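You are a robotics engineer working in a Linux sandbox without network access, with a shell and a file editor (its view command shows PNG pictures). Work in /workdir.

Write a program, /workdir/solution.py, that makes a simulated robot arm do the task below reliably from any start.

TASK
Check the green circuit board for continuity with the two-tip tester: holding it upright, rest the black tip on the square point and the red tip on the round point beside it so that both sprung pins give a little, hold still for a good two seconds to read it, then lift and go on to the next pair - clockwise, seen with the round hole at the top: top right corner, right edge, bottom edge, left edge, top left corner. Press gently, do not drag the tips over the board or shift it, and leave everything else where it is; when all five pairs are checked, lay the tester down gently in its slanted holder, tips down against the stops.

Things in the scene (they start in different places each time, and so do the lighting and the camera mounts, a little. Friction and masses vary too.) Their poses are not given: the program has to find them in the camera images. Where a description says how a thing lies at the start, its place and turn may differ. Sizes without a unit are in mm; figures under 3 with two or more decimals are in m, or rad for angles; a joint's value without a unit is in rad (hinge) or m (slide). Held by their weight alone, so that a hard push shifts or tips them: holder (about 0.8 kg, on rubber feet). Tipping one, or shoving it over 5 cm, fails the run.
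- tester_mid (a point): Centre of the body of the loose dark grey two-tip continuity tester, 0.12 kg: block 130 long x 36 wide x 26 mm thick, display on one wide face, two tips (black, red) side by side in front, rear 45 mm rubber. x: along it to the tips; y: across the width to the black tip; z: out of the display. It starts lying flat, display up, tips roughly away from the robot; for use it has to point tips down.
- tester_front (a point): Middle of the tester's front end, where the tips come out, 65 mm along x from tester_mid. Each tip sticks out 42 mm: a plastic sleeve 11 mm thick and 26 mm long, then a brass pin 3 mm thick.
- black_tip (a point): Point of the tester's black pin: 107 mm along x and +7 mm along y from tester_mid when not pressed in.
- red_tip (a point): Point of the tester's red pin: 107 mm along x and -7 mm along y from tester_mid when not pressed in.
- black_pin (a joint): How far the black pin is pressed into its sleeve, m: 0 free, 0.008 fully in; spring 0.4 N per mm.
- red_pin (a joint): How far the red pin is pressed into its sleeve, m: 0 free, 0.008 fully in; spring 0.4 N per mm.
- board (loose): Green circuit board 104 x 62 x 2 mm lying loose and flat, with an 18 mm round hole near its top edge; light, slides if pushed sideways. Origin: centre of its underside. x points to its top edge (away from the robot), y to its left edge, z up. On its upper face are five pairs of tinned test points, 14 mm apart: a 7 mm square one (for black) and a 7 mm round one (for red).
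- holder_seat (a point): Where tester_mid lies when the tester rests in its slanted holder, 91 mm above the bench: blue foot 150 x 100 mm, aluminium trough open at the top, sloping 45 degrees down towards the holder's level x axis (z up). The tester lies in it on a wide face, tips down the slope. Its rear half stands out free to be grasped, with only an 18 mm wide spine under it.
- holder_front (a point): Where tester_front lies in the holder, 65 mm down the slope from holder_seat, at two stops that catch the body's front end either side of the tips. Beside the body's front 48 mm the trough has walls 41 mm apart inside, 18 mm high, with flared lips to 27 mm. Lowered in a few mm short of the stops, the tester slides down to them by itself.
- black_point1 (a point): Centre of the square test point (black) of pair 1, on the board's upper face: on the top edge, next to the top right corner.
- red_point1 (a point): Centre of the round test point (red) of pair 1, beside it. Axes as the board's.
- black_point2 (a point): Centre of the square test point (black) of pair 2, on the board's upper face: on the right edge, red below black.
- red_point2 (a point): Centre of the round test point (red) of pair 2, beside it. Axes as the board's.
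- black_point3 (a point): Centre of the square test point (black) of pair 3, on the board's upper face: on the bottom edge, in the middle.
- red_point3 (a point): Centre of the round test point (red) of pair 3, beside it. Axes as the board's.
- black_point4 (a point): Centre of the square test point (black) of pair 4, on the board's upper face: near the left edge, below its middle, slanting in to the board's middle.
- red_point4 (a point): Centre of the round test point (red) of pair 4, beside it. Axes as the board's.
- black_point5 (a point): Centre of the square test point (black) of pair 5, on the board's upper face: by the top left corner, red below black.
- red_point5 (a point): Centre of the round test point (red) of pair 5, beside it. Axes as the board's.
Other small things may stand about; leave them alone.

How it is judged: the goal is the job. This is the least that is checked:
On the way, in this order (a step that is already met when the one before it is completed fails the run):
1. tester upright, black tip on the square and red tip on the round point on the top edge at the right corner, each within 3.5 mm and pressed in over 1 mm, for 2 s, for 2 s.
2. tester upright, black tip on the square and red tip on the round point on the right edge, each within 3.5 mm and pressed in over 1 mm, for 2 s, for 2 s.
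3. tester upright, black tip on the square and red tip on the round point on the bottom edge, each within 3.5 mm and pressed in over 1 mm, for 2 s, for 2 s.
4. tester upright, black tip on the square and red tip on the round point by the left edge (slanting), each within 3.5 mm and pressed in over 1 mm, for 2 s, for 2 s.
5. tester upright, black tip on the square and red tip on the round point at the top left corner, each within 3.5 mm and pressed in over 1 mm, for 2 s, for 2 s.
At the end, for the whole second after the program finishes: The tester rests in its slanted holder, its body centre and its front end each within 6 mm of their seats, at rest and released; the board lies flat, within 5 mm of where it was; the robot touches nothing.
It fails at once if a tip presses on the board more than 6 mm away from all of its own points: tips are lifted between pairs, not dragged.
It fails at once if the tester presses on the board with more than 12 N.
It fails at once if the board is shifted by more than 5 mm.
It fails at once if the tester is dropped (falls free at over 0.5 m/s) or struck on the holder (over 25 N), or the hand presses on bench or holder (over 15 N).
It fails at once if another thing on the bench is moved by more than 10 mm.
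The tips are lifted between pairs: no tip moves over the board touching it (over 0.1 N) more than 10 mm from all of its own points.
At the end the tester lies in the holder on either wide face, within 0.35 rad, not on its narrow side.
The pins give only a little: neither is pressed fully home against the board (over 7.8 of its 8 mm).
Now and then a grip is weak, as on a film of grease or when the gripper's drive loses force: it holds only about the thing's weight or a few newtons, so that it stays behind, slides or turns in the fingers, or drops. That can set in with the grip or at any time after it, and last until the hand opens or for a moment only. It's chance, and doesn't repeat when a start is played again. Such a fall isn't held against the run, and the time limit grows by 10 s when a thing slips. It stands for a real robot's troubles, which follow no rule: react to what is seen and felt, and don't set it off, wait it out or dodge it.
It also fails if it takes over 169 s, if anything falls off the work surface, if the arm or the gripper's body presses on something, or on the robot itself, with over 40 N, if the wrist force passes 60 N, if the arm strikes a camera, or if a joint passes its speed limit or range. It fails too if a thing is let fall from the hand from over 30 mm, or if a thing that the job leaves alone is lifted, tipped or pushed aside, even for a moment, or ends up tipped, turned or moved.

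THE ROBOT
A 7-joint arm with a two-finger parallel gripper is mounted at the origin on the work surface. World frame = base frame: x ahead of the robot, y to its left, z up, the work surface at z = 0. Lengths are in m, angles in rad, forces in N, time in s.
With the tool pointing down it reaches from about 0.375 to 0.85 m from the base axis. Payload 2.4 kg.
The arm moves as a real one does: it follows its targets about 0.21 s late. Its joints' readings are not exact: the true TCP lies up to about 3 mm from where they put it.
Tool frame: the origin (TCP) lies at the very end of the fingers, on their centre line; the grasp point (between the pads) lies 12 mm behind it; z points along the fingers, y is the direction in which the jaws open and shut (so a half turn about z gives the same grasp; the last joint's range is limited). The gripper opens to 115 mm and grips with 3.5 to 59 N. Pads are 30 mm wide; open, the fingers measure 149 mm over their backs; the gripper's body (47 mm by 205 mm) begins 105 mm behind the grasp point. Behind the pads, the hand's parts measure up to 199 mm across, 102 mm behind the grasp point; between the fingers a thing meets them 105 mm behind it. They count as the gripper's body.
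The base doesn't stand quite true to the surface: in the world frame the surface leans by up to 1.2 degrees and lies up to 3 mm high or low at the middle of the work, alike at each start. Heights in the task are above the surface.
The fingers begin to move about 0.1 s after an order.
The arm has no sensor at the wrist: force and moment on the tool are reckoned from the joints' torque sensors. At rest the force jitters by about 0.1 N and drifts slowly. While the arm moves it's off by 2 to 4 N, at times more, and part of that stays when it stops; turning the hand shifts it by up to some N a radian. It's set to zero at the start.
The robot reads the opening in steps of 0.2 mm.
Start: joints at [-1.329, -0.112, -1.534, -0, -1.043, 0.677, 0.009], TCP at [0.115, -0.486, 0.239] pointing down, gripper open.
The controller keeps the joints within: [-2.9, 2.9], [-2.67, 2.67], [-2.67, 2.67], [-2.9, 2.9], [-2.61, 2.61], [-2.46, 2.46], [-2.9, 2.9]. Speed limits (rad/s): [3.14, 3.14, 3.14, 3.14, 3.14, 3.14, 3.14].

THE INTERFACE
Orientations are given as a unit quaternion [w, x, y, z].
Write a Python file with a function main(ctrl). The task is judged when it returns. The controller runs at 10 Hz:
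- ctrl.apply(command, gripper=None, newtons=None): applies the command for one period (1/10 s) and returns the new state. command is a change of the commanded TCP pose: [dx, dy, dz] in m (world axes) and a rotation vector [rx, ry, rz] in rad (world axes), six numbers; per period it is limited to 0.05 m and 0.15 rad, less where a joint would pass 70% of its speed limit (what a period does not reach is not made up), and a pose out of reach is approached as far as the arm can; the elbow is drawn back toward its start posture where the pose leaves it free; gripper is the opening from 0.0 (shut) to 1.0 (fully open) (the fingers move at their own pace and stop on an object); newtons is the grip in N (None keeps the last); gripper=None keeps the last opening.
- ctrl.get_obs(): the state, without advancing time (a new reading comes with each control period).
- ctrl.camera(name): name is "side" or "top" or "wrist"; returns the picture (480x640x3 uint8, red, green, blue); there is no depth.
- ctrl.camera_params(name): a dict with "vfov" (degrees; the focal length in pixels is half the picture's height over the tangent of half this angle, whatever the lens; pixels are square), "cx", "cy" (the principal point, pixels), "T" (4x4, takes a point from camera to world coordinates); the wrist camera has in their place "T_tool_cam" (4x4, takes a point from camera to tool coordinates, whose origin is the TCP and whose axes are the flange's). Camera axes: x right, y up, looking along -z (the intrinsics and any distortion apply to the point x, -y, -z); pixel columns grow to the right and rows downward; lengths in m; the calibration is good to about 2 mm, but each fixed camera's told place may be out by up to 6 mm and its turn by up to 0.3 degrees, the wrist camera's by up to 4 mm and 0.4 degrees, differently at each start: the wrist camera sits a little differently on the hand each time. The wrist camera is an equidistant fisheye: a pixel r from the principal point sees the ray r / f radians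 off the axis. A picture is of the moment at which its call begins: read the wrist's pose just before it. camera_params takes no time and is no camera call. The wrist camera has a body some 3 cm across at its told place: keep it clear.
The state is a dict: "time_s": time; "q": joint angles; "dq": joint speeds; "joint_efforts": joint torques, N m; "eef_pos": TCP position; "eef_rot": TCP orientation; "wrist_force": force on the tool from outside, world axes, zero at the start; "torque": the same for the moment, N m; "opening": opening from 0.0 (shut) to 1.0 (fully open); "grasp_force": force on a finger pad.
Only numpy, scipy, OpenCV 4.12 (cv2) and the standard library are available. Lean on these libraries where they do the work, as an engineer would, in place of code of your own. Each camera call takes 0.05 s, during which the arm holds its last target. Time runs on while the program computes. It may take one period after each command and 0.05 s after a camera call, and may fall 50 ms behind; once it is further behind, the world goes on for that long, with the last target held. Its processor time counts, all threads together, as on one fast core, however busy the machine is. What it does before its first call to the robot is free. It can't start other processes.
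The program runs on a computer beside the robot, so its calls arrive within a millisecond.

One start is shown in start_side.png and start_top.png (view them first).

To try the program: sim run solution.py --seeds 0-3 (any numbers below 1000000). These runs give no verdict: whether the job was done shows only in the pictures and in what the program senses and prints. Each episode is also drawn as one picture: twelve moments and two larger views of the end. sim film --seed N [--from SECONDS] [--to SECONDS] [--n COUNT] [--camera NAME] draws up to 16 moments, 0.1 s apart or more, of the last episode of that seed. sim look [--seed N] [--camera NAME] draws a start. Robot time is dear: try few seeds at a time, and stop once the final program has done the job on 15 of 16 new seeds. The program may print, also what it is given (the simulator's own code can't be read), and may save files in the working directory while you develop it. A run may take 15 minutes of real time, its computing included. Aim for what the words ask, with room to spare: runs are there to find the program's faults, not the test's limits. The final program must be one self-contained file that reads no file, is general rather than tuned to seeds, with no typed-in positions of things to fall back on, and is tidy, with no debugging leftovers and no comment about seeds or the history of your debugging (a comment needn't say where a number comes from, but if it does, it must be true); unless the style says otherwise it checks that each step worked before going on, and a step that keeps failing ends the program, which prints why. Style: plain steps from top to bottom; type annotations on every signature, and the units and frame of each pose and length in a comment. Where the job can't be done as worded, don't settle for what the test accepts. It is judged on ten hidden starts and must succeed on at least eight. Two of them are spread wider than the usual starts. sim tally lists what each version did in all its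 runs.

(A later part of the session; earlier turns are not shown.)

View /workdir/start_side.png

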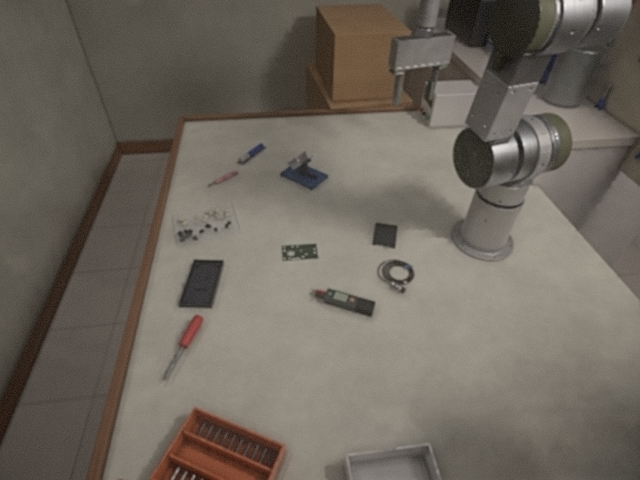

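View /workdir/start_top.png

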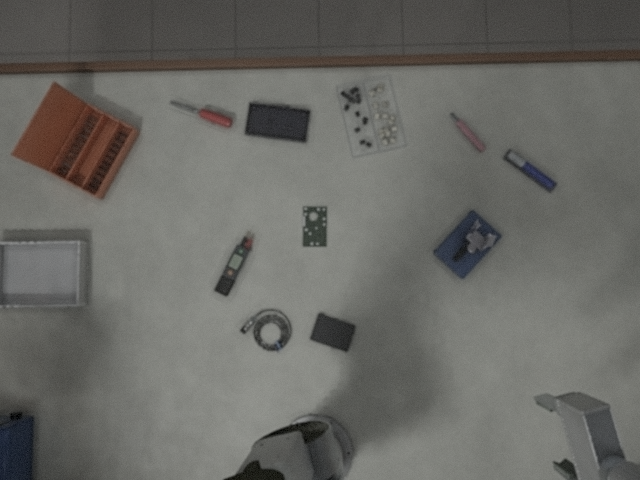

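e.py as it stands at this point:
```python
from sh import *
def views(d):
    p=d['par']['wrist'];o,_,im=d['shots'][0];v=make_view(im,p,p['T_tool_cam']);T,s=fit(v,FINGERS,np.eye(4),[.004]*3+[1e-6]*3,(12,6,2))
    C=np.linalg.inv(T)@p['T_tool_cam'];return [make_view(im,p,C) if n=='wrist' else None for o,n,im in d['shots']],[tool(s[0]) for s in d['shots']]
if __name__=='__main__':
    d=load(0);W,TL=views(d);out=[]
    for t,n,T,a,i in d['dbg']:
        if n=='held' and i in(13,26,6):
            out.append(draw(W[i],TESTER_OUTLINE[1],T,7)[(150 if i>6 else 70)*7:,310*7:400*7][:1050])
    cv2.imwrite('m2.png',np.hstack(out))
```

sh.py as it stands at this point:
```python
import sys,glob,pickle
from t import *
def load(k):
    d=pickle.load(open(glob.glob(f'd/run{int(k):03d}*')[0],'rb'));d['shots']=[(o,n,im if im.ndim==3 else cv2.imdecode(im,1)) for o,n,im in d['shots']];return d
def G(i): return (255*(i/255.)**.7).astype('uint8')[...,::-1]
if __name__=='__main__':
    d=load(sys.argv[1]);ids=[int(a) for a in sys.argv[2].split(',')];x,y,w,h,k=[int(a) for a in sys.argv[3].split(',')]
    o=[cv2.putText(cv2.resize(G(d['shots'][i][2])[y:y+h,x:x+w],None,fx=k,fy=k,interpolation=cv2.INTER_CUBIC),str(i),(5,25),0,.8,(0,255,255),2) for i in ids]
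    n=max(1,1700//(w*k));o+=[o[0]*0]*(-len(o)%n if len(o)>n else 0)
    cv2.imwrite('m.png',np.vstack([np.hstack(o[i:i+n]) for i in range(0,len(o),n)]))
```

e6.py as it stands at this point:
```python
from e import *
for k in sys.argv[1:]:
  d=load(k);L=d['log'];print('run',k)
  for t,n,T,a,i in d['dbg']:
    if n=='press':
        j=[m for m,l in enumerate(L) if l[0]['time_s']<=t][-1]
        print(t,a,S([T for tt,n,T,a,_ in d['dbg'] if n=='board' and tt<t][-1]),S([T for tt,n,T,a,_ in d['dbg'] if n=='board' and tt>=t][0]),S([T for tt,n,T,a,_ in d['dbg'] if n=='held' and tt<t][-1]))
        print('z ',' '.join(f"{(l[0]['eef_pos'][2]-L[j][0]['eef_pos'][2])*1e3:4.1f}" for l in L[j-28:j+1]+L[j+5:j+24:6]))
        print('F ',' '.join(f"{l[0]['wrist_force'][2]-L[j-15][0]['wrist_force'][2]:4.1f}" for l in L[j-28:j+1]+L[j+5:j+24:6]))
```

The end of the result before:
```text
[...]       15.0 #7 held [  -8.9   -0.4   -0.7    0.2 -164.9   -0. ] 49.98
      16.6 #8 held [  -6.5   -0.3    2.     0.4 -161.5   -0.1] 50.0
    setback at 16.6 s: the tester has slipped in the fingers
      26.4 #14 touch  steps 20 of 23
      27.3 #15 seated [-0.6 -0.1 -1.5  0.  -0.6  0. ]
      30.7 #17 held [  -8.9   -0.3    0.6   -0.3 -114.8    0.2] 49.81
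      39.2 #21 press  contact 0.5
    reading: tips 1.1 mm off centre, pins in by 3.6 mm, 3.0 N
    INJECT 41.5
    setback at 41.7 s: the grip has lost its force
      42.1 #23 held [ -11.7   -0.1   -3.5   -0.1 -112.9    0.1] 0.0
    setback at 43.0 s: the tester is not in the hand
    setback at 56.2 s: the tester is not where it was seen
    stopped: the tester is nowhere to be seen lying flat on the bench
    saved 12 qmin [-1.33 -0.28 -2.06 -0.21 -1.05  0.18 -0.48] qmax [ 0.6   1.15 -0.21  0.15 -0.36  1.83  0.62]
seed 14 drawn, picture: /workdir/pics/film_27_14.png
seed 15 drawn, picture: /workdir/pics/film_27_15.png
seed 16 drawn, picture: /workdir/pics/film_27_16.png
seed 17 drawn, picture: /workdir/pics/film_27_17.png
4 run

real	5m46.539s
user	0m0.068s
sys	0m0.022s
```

```bash
cd /workdir; sim film --seed 17 --from 41.3 --to 44.3 --n 16 --camera wrist; sim film --seed 16 --from 44.9 --to 46.4 --n 12 --camera wrist; python3 - <<'E'
from e import *
for k,a,b in((12,41,44),(11,44.8,49.5),(12,14.3,17)):
  print([(round(l[0]['time_s'],1),round(l[0]['opening']*115,1),round(l[0]['grasp_force'],1)) for l in load(k)['log'] if a<l[0]['time_s']<b])
d=load(12);print([(i,s[1],round(s[0]['time_s'],1)) for i,s in enumerate(d['shots'])][21:])
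E
python3 sh.py 12 23,24,25,26,27,28 0,0,640,480,1
```

View /workdir/m.png

```text
picture: /workdir/pics/part_0_17.png
picture: /workdir/pics/part_1_16.png
[(41.1, 35.6, 49.8), (41.2, 35.6, 49.8), (41.3, 35.6, 49.8), (41.4, 35.6, 49.8), (41.5, 35.6, 49.8), (41.6, 35.6, 49.8), (41.7, 36.2, 0.0), (41.8, 36.4, 0.0), (41.9, 36.4, 0.0), (42.0, 36.4, 0.0), (42.1, 36.4, 0.0), (42.2, 36.4, 0.0), (42.4, 42.3, 0.0), (42.5, 36.1, 0.0), (42.5, 24.6, 0.0), (42.6, 12.3, 0.0), (42.8, 2.2, 0.0), (42.9, 0.5, 0.0), (43.0, 0.5, 0.0), (43.0, 0.5, 0.0), (43.1, 0.5, 0.0), (43.2, 0.5, 0.0), (43.4, 0.5, 0.0), (43.5, 0.5, 0.0), (43.5, 8.1, 0.0), (43.6, 19.9, 0.0), (43.8, 32.2, 0.0), (43.9, 44.5, 0.0), (44.0, 56.8, 0.0)]
[(44.9, 35.6, 50.0), (45.0, 35.6, 50.0), (45.1, 35.6, 50.0), (45.2, 35.6, 50.0), (45.3, 36.2, 0.0), (45.4, 36.4, 0.0), (45.5, 36.4, 0.0), (45.6, 36.4, 0.0), (45.7, 36.4, 0.0), (45.8, 36.4, 0.0), (45.9, 36.4, 0.0), (46.2, 36.4, 0.0), (46.4, 36.4, 0.0), (46.5, 36.4, 0.0), (46.8, 36.4, 0.0), (46.9, 36.4, 0.0), (47.0, 36.4, 0.0), (47.2, 36.4, 0.0), (47.3, 36.4, 0.0), (47.4, 36.4, 0.0), (47.7, 36.4, 0.0), (47.8, 36.4, 0.0), (47.9, 36.4, 0.0)]
[(14.4, 35.6, 50.0), (14.5, 35.6, 50.0), (14.6, 35.6, 50.0), (14.7, 35.6, 50.0), (14.8, 35.6, 50.0), (14.9, 35.6, 50.0), (15.0, 35.6, 50.0), (15.2, 35.6, 50.0), (15.2, 35.6, 50.0), (15.3, 35.6, 50.0), (15.4, 35.6, 50.0), (15.6, 35.6, 50.0), (15.7, 35.6, 50.0), (15.8, 35.6, 50.0), (15.8, 35.6, 50.0), (15.9, 35.6, 50.0), (16.1, 35.6, 50.2), (16.1, 35.6, 50.0), (16.2, 35.6, 50.0), (16.4, 35.6, 50.0), (16.4, 35.6, 50.0), (16.6, 35.6, 50.0), (16.7, 35.6, 50.0), (16.8, 35.6, 50.0), (16.9, 35.6, 50.0)]
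[(21, 'wrist', 35.3), (22, 'wrist', 39.2), (23, 'wrist', 42.1), (24, 'wrist', 48.1), (25, 'top', 52.0), (26, 'top', 52.6), (27, 'wrist', 56.2), (28, 'wrist', 59.5), (29, 'top', 63.3), (30, 'top', 64.0), (31, 'top', 64.6)]
```

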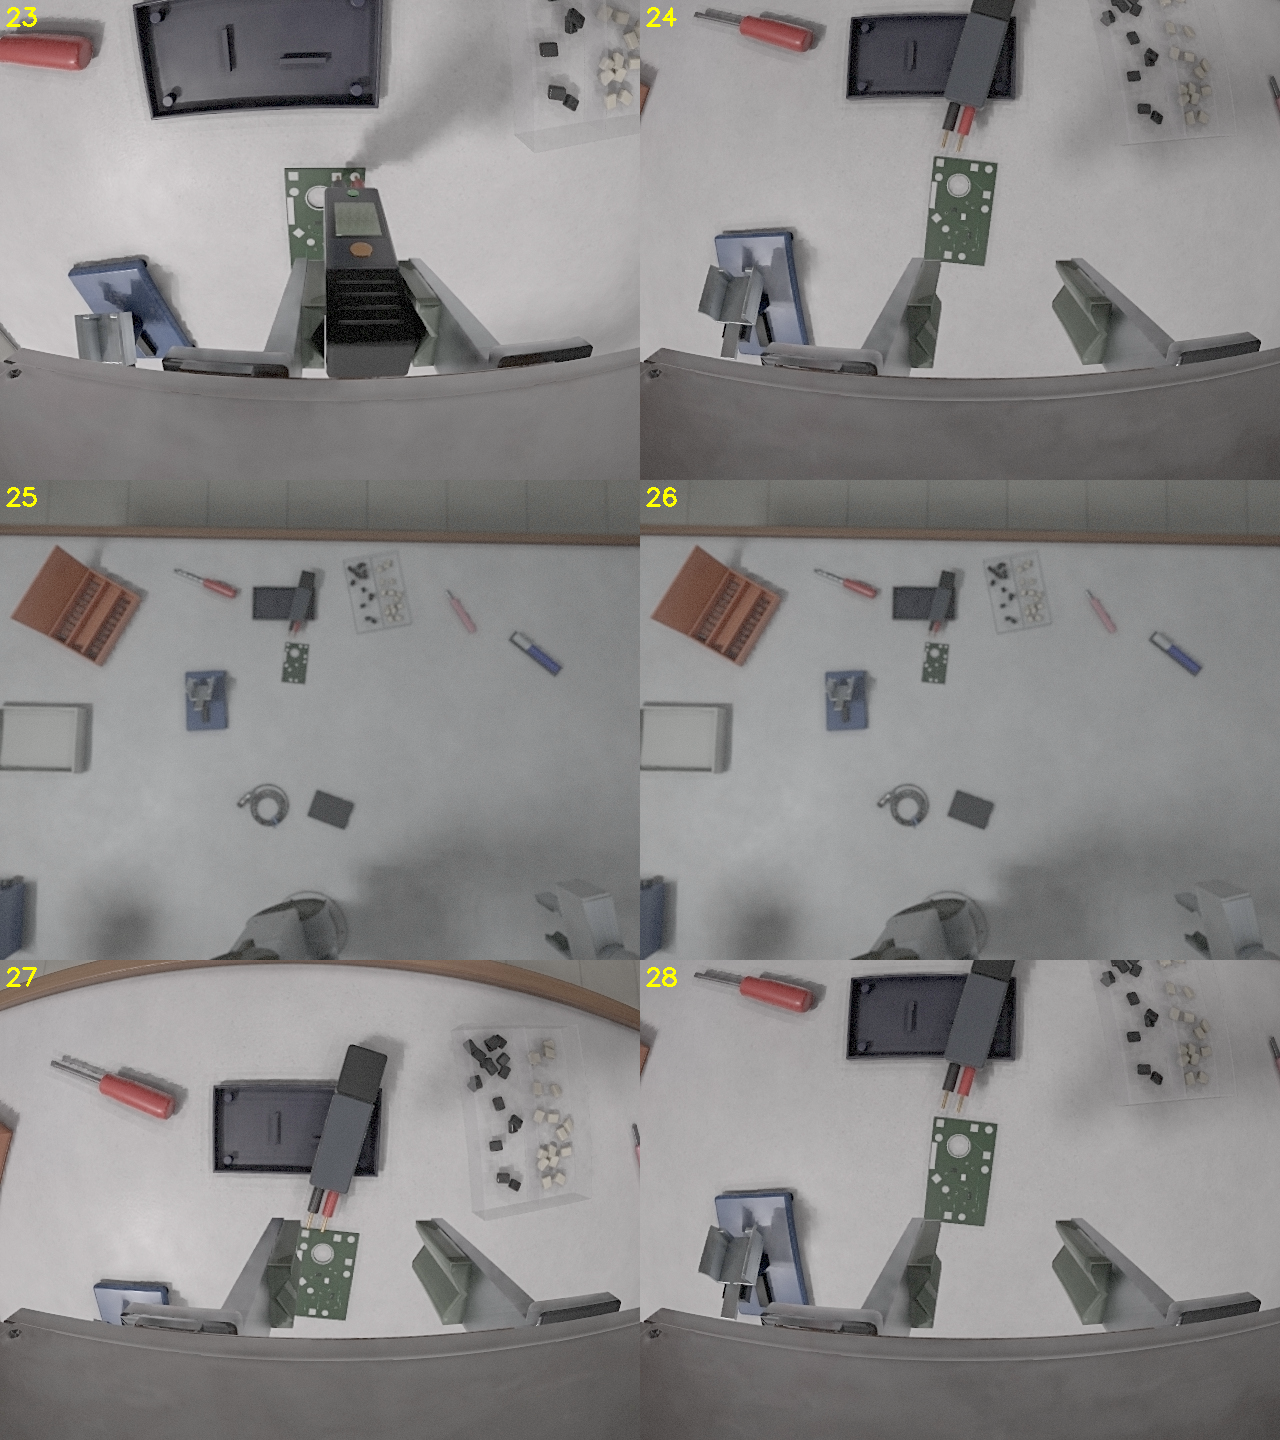

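```bash
cd /workdir; python3 e6.py 14 | cut -c1-220; cat > e7.py <<'E'
from e import *
rows=[]
for k in sys.argv[1:]:
    d=load(k);ids=[i+1 for t,n,T,a,i in d['dbg'] if n=='press'][-5:];r=[]
    for i in ids:
        im=d['shots'][i][2].astype(float);red=(im[...,0]-im[...,1])[140:215,320:380];red=cv2.GaussianBlur(red,(0,0),2);y,x=np.unravel_index(red.argmax(),red.shape)
        r.append(cv2.putText(cv2.resize(G(d['shots'][i][2])[y+140-22:y+140+8,x+320-32:x+320+14],None,fx=7,fy=7,interpolation=cv2.INTER_CUBIC),k,(5,20),0,.6,(0,255,255),2))
    if len(r)==5: rows.append(np.hstack(r))
cv2.imwrite('m.png',np.vstack(rows))
E
python3 e7.py 7 8 9 10 13 14
```

View /workdir/m.png

```text
run 14
47.5833 ('contact', -1.7000000000000504) [644.8  19.1   2.6   0.3   0.1  -2.9] [646.   18.9   3.3   2.9   0.1  -2.8] [  -9.4   -0.2    1.5 -179.3  -65.   179.2]
z  14.1 12.7 11.9 11.4 10.9 10.3  9.8  9.3  8.8  8.3  7.8  7.3  6.8  6.3  5.8  5.3  4.8  4.3  3.9  3.5  3.1  2.6  2.1  1.7  1.2  0.7  0.3  0.1  0.0 -0.3 -0.5 -0.6 -0.4
F   0.4  0.1 -0.2 -0.0 -0.3 -0.3 -0.2 -0.1 -0.1 -0.0 -0.3 -0.0 -0.1  0.0 -0.1 -0.1 -0.4 -0.4 -0.2  0.3  0.5  1.0  1.3  1.6  1.9  2.2  2.5  2.5  2.6  3.0  2.8  2.9  2.7
58.4333 ('contact', 2.7999999999999226) [645.2  19.4   0.9   1.4   0.1  -2.9] [645.2  19.1   1.2   1.3   0.1  -3. ] [  -9.3   -0.2   -0.  -179.1  -64.8  179. ]
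z  14.2 13.8 13.6 13.4 11.4  9.5  8.1  7.0  6.3  6.1  6.4  6.2  5.8  5.4  5.0  4.5  4.1  3.6  3.2  2.8  2.5  2.1  1.7  1.4  1.0  0.6  0.3  0.1  0.0 -0.5 -1.1 -1.6 -1.2
F  -0.3 -0.4 -0.6 -0.2 -0.6  0.1  0.2  0.3  0.4 -0.0  0.0  0.0  0.2  0.0 -0.0  0.1  0.3  0.4  0.4  0.7  1.1  1.3  1.7  2.1  2.3  2.5  2.6  2.7  2.7  2.9  3.3  3.9  3.0
69.0833 ('contact', -0.3000000000000589) [644.9  19.3   1.9   1.3   0.1  -2.9] [644.9  19.3   1.8   1.3   0.2  -3. ] [  -9.2   -0.2    1.6 -179.3  -64.8  179.2]
z  14.5 13.8 12.5 11.5 10.9 10.4  9.9  9.4  8.8  8.3  7.8  7.3  6.8  6.3  5.8  5.3  4.8  4.3  3.8  3.4  3.0  2.5  2.1  1.6  1.1  0.6  0.2  0.1  0.0 -0.2 -0.3 -0.4 -0.4
F   0.4  0.6  0.3 -0.0 -0.0 -0.1  0.0  0.0  0.0 -0.0 -0.0 -0.1 -0.2  0.0 -0.2  0.1 -0.1 -0.1 -0.1  0.2  0.6  0.9  1.4  1.8  2.2  2.5  2.7  2.9  3.0  3.3  3.3  3.2  3.4
78.7333 ('contact', -0.600000000000057) [645.1  19.2   2.    1.3  -0.   -3.1] [645.2  19.    2.2   1.1  -0.2  -3.1] [  -9.2   -0.3    1.3 -179.3  -64.8  179.2]
z  13.3 12.6 11.9 11.3 10.8 10.3  9.8  9.3  8.8  8.3  7.8  7.3  6.8  6.3  5.8  5.3  4.8  4.3  3.8  3.4  3.0  2.5  2.1  1.6  1.1  0.6  0.2  0.1  0.0 -0.3 -0.5 -0.6 -0.7
F  -0.2 -0.3 -0.1  0.0 -0.1 -0.2 -0.1 -0.4 -0.2 -0.3 -0.2 -0.2 -0.2  0.0  0.3  0.3  0.2  0.1  0.2  0.3  0.7  0.8  1.1  1.5  2.3  2.6  3.0  3.1  3.2  3.5  3.5  3.7  3.6
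88.6833 ('contact', -0.7000000000000565) [645.4  18.8   1.7   1.2  -0.4  -3.1] [645.3  18.8   1.5   1.2  -0.4  -3.1] [  -9.1   -0.2    1.1 -179.4  -64.8  179.4]
z  13.2 12.3 11.7 11.2 10.7 10.3 10.0  9.6  9.2  8.5  7.8  7.3  6.8  6.3  5.8  5.3  4.8  4.3  3.8  3.4  3.0  2.5  2.0  1.6  1.1  0.6  0.2  0.1  0.0 -0.3 -0.4 -0.6 -0.7
F  -0.5 -0.4 -0.3 -0.3 -0.4 -0.2  0.1  0.3  0.3 -0.0 -0.1  0.0 -0.0  0.0  0.0  0.3  0.2  0.0  0.1  0.5  0.9  1.0  1.5  1.9  2.3  2.6  2.9  3.0  3.0  3.3  3.3  3.3  3.3
```

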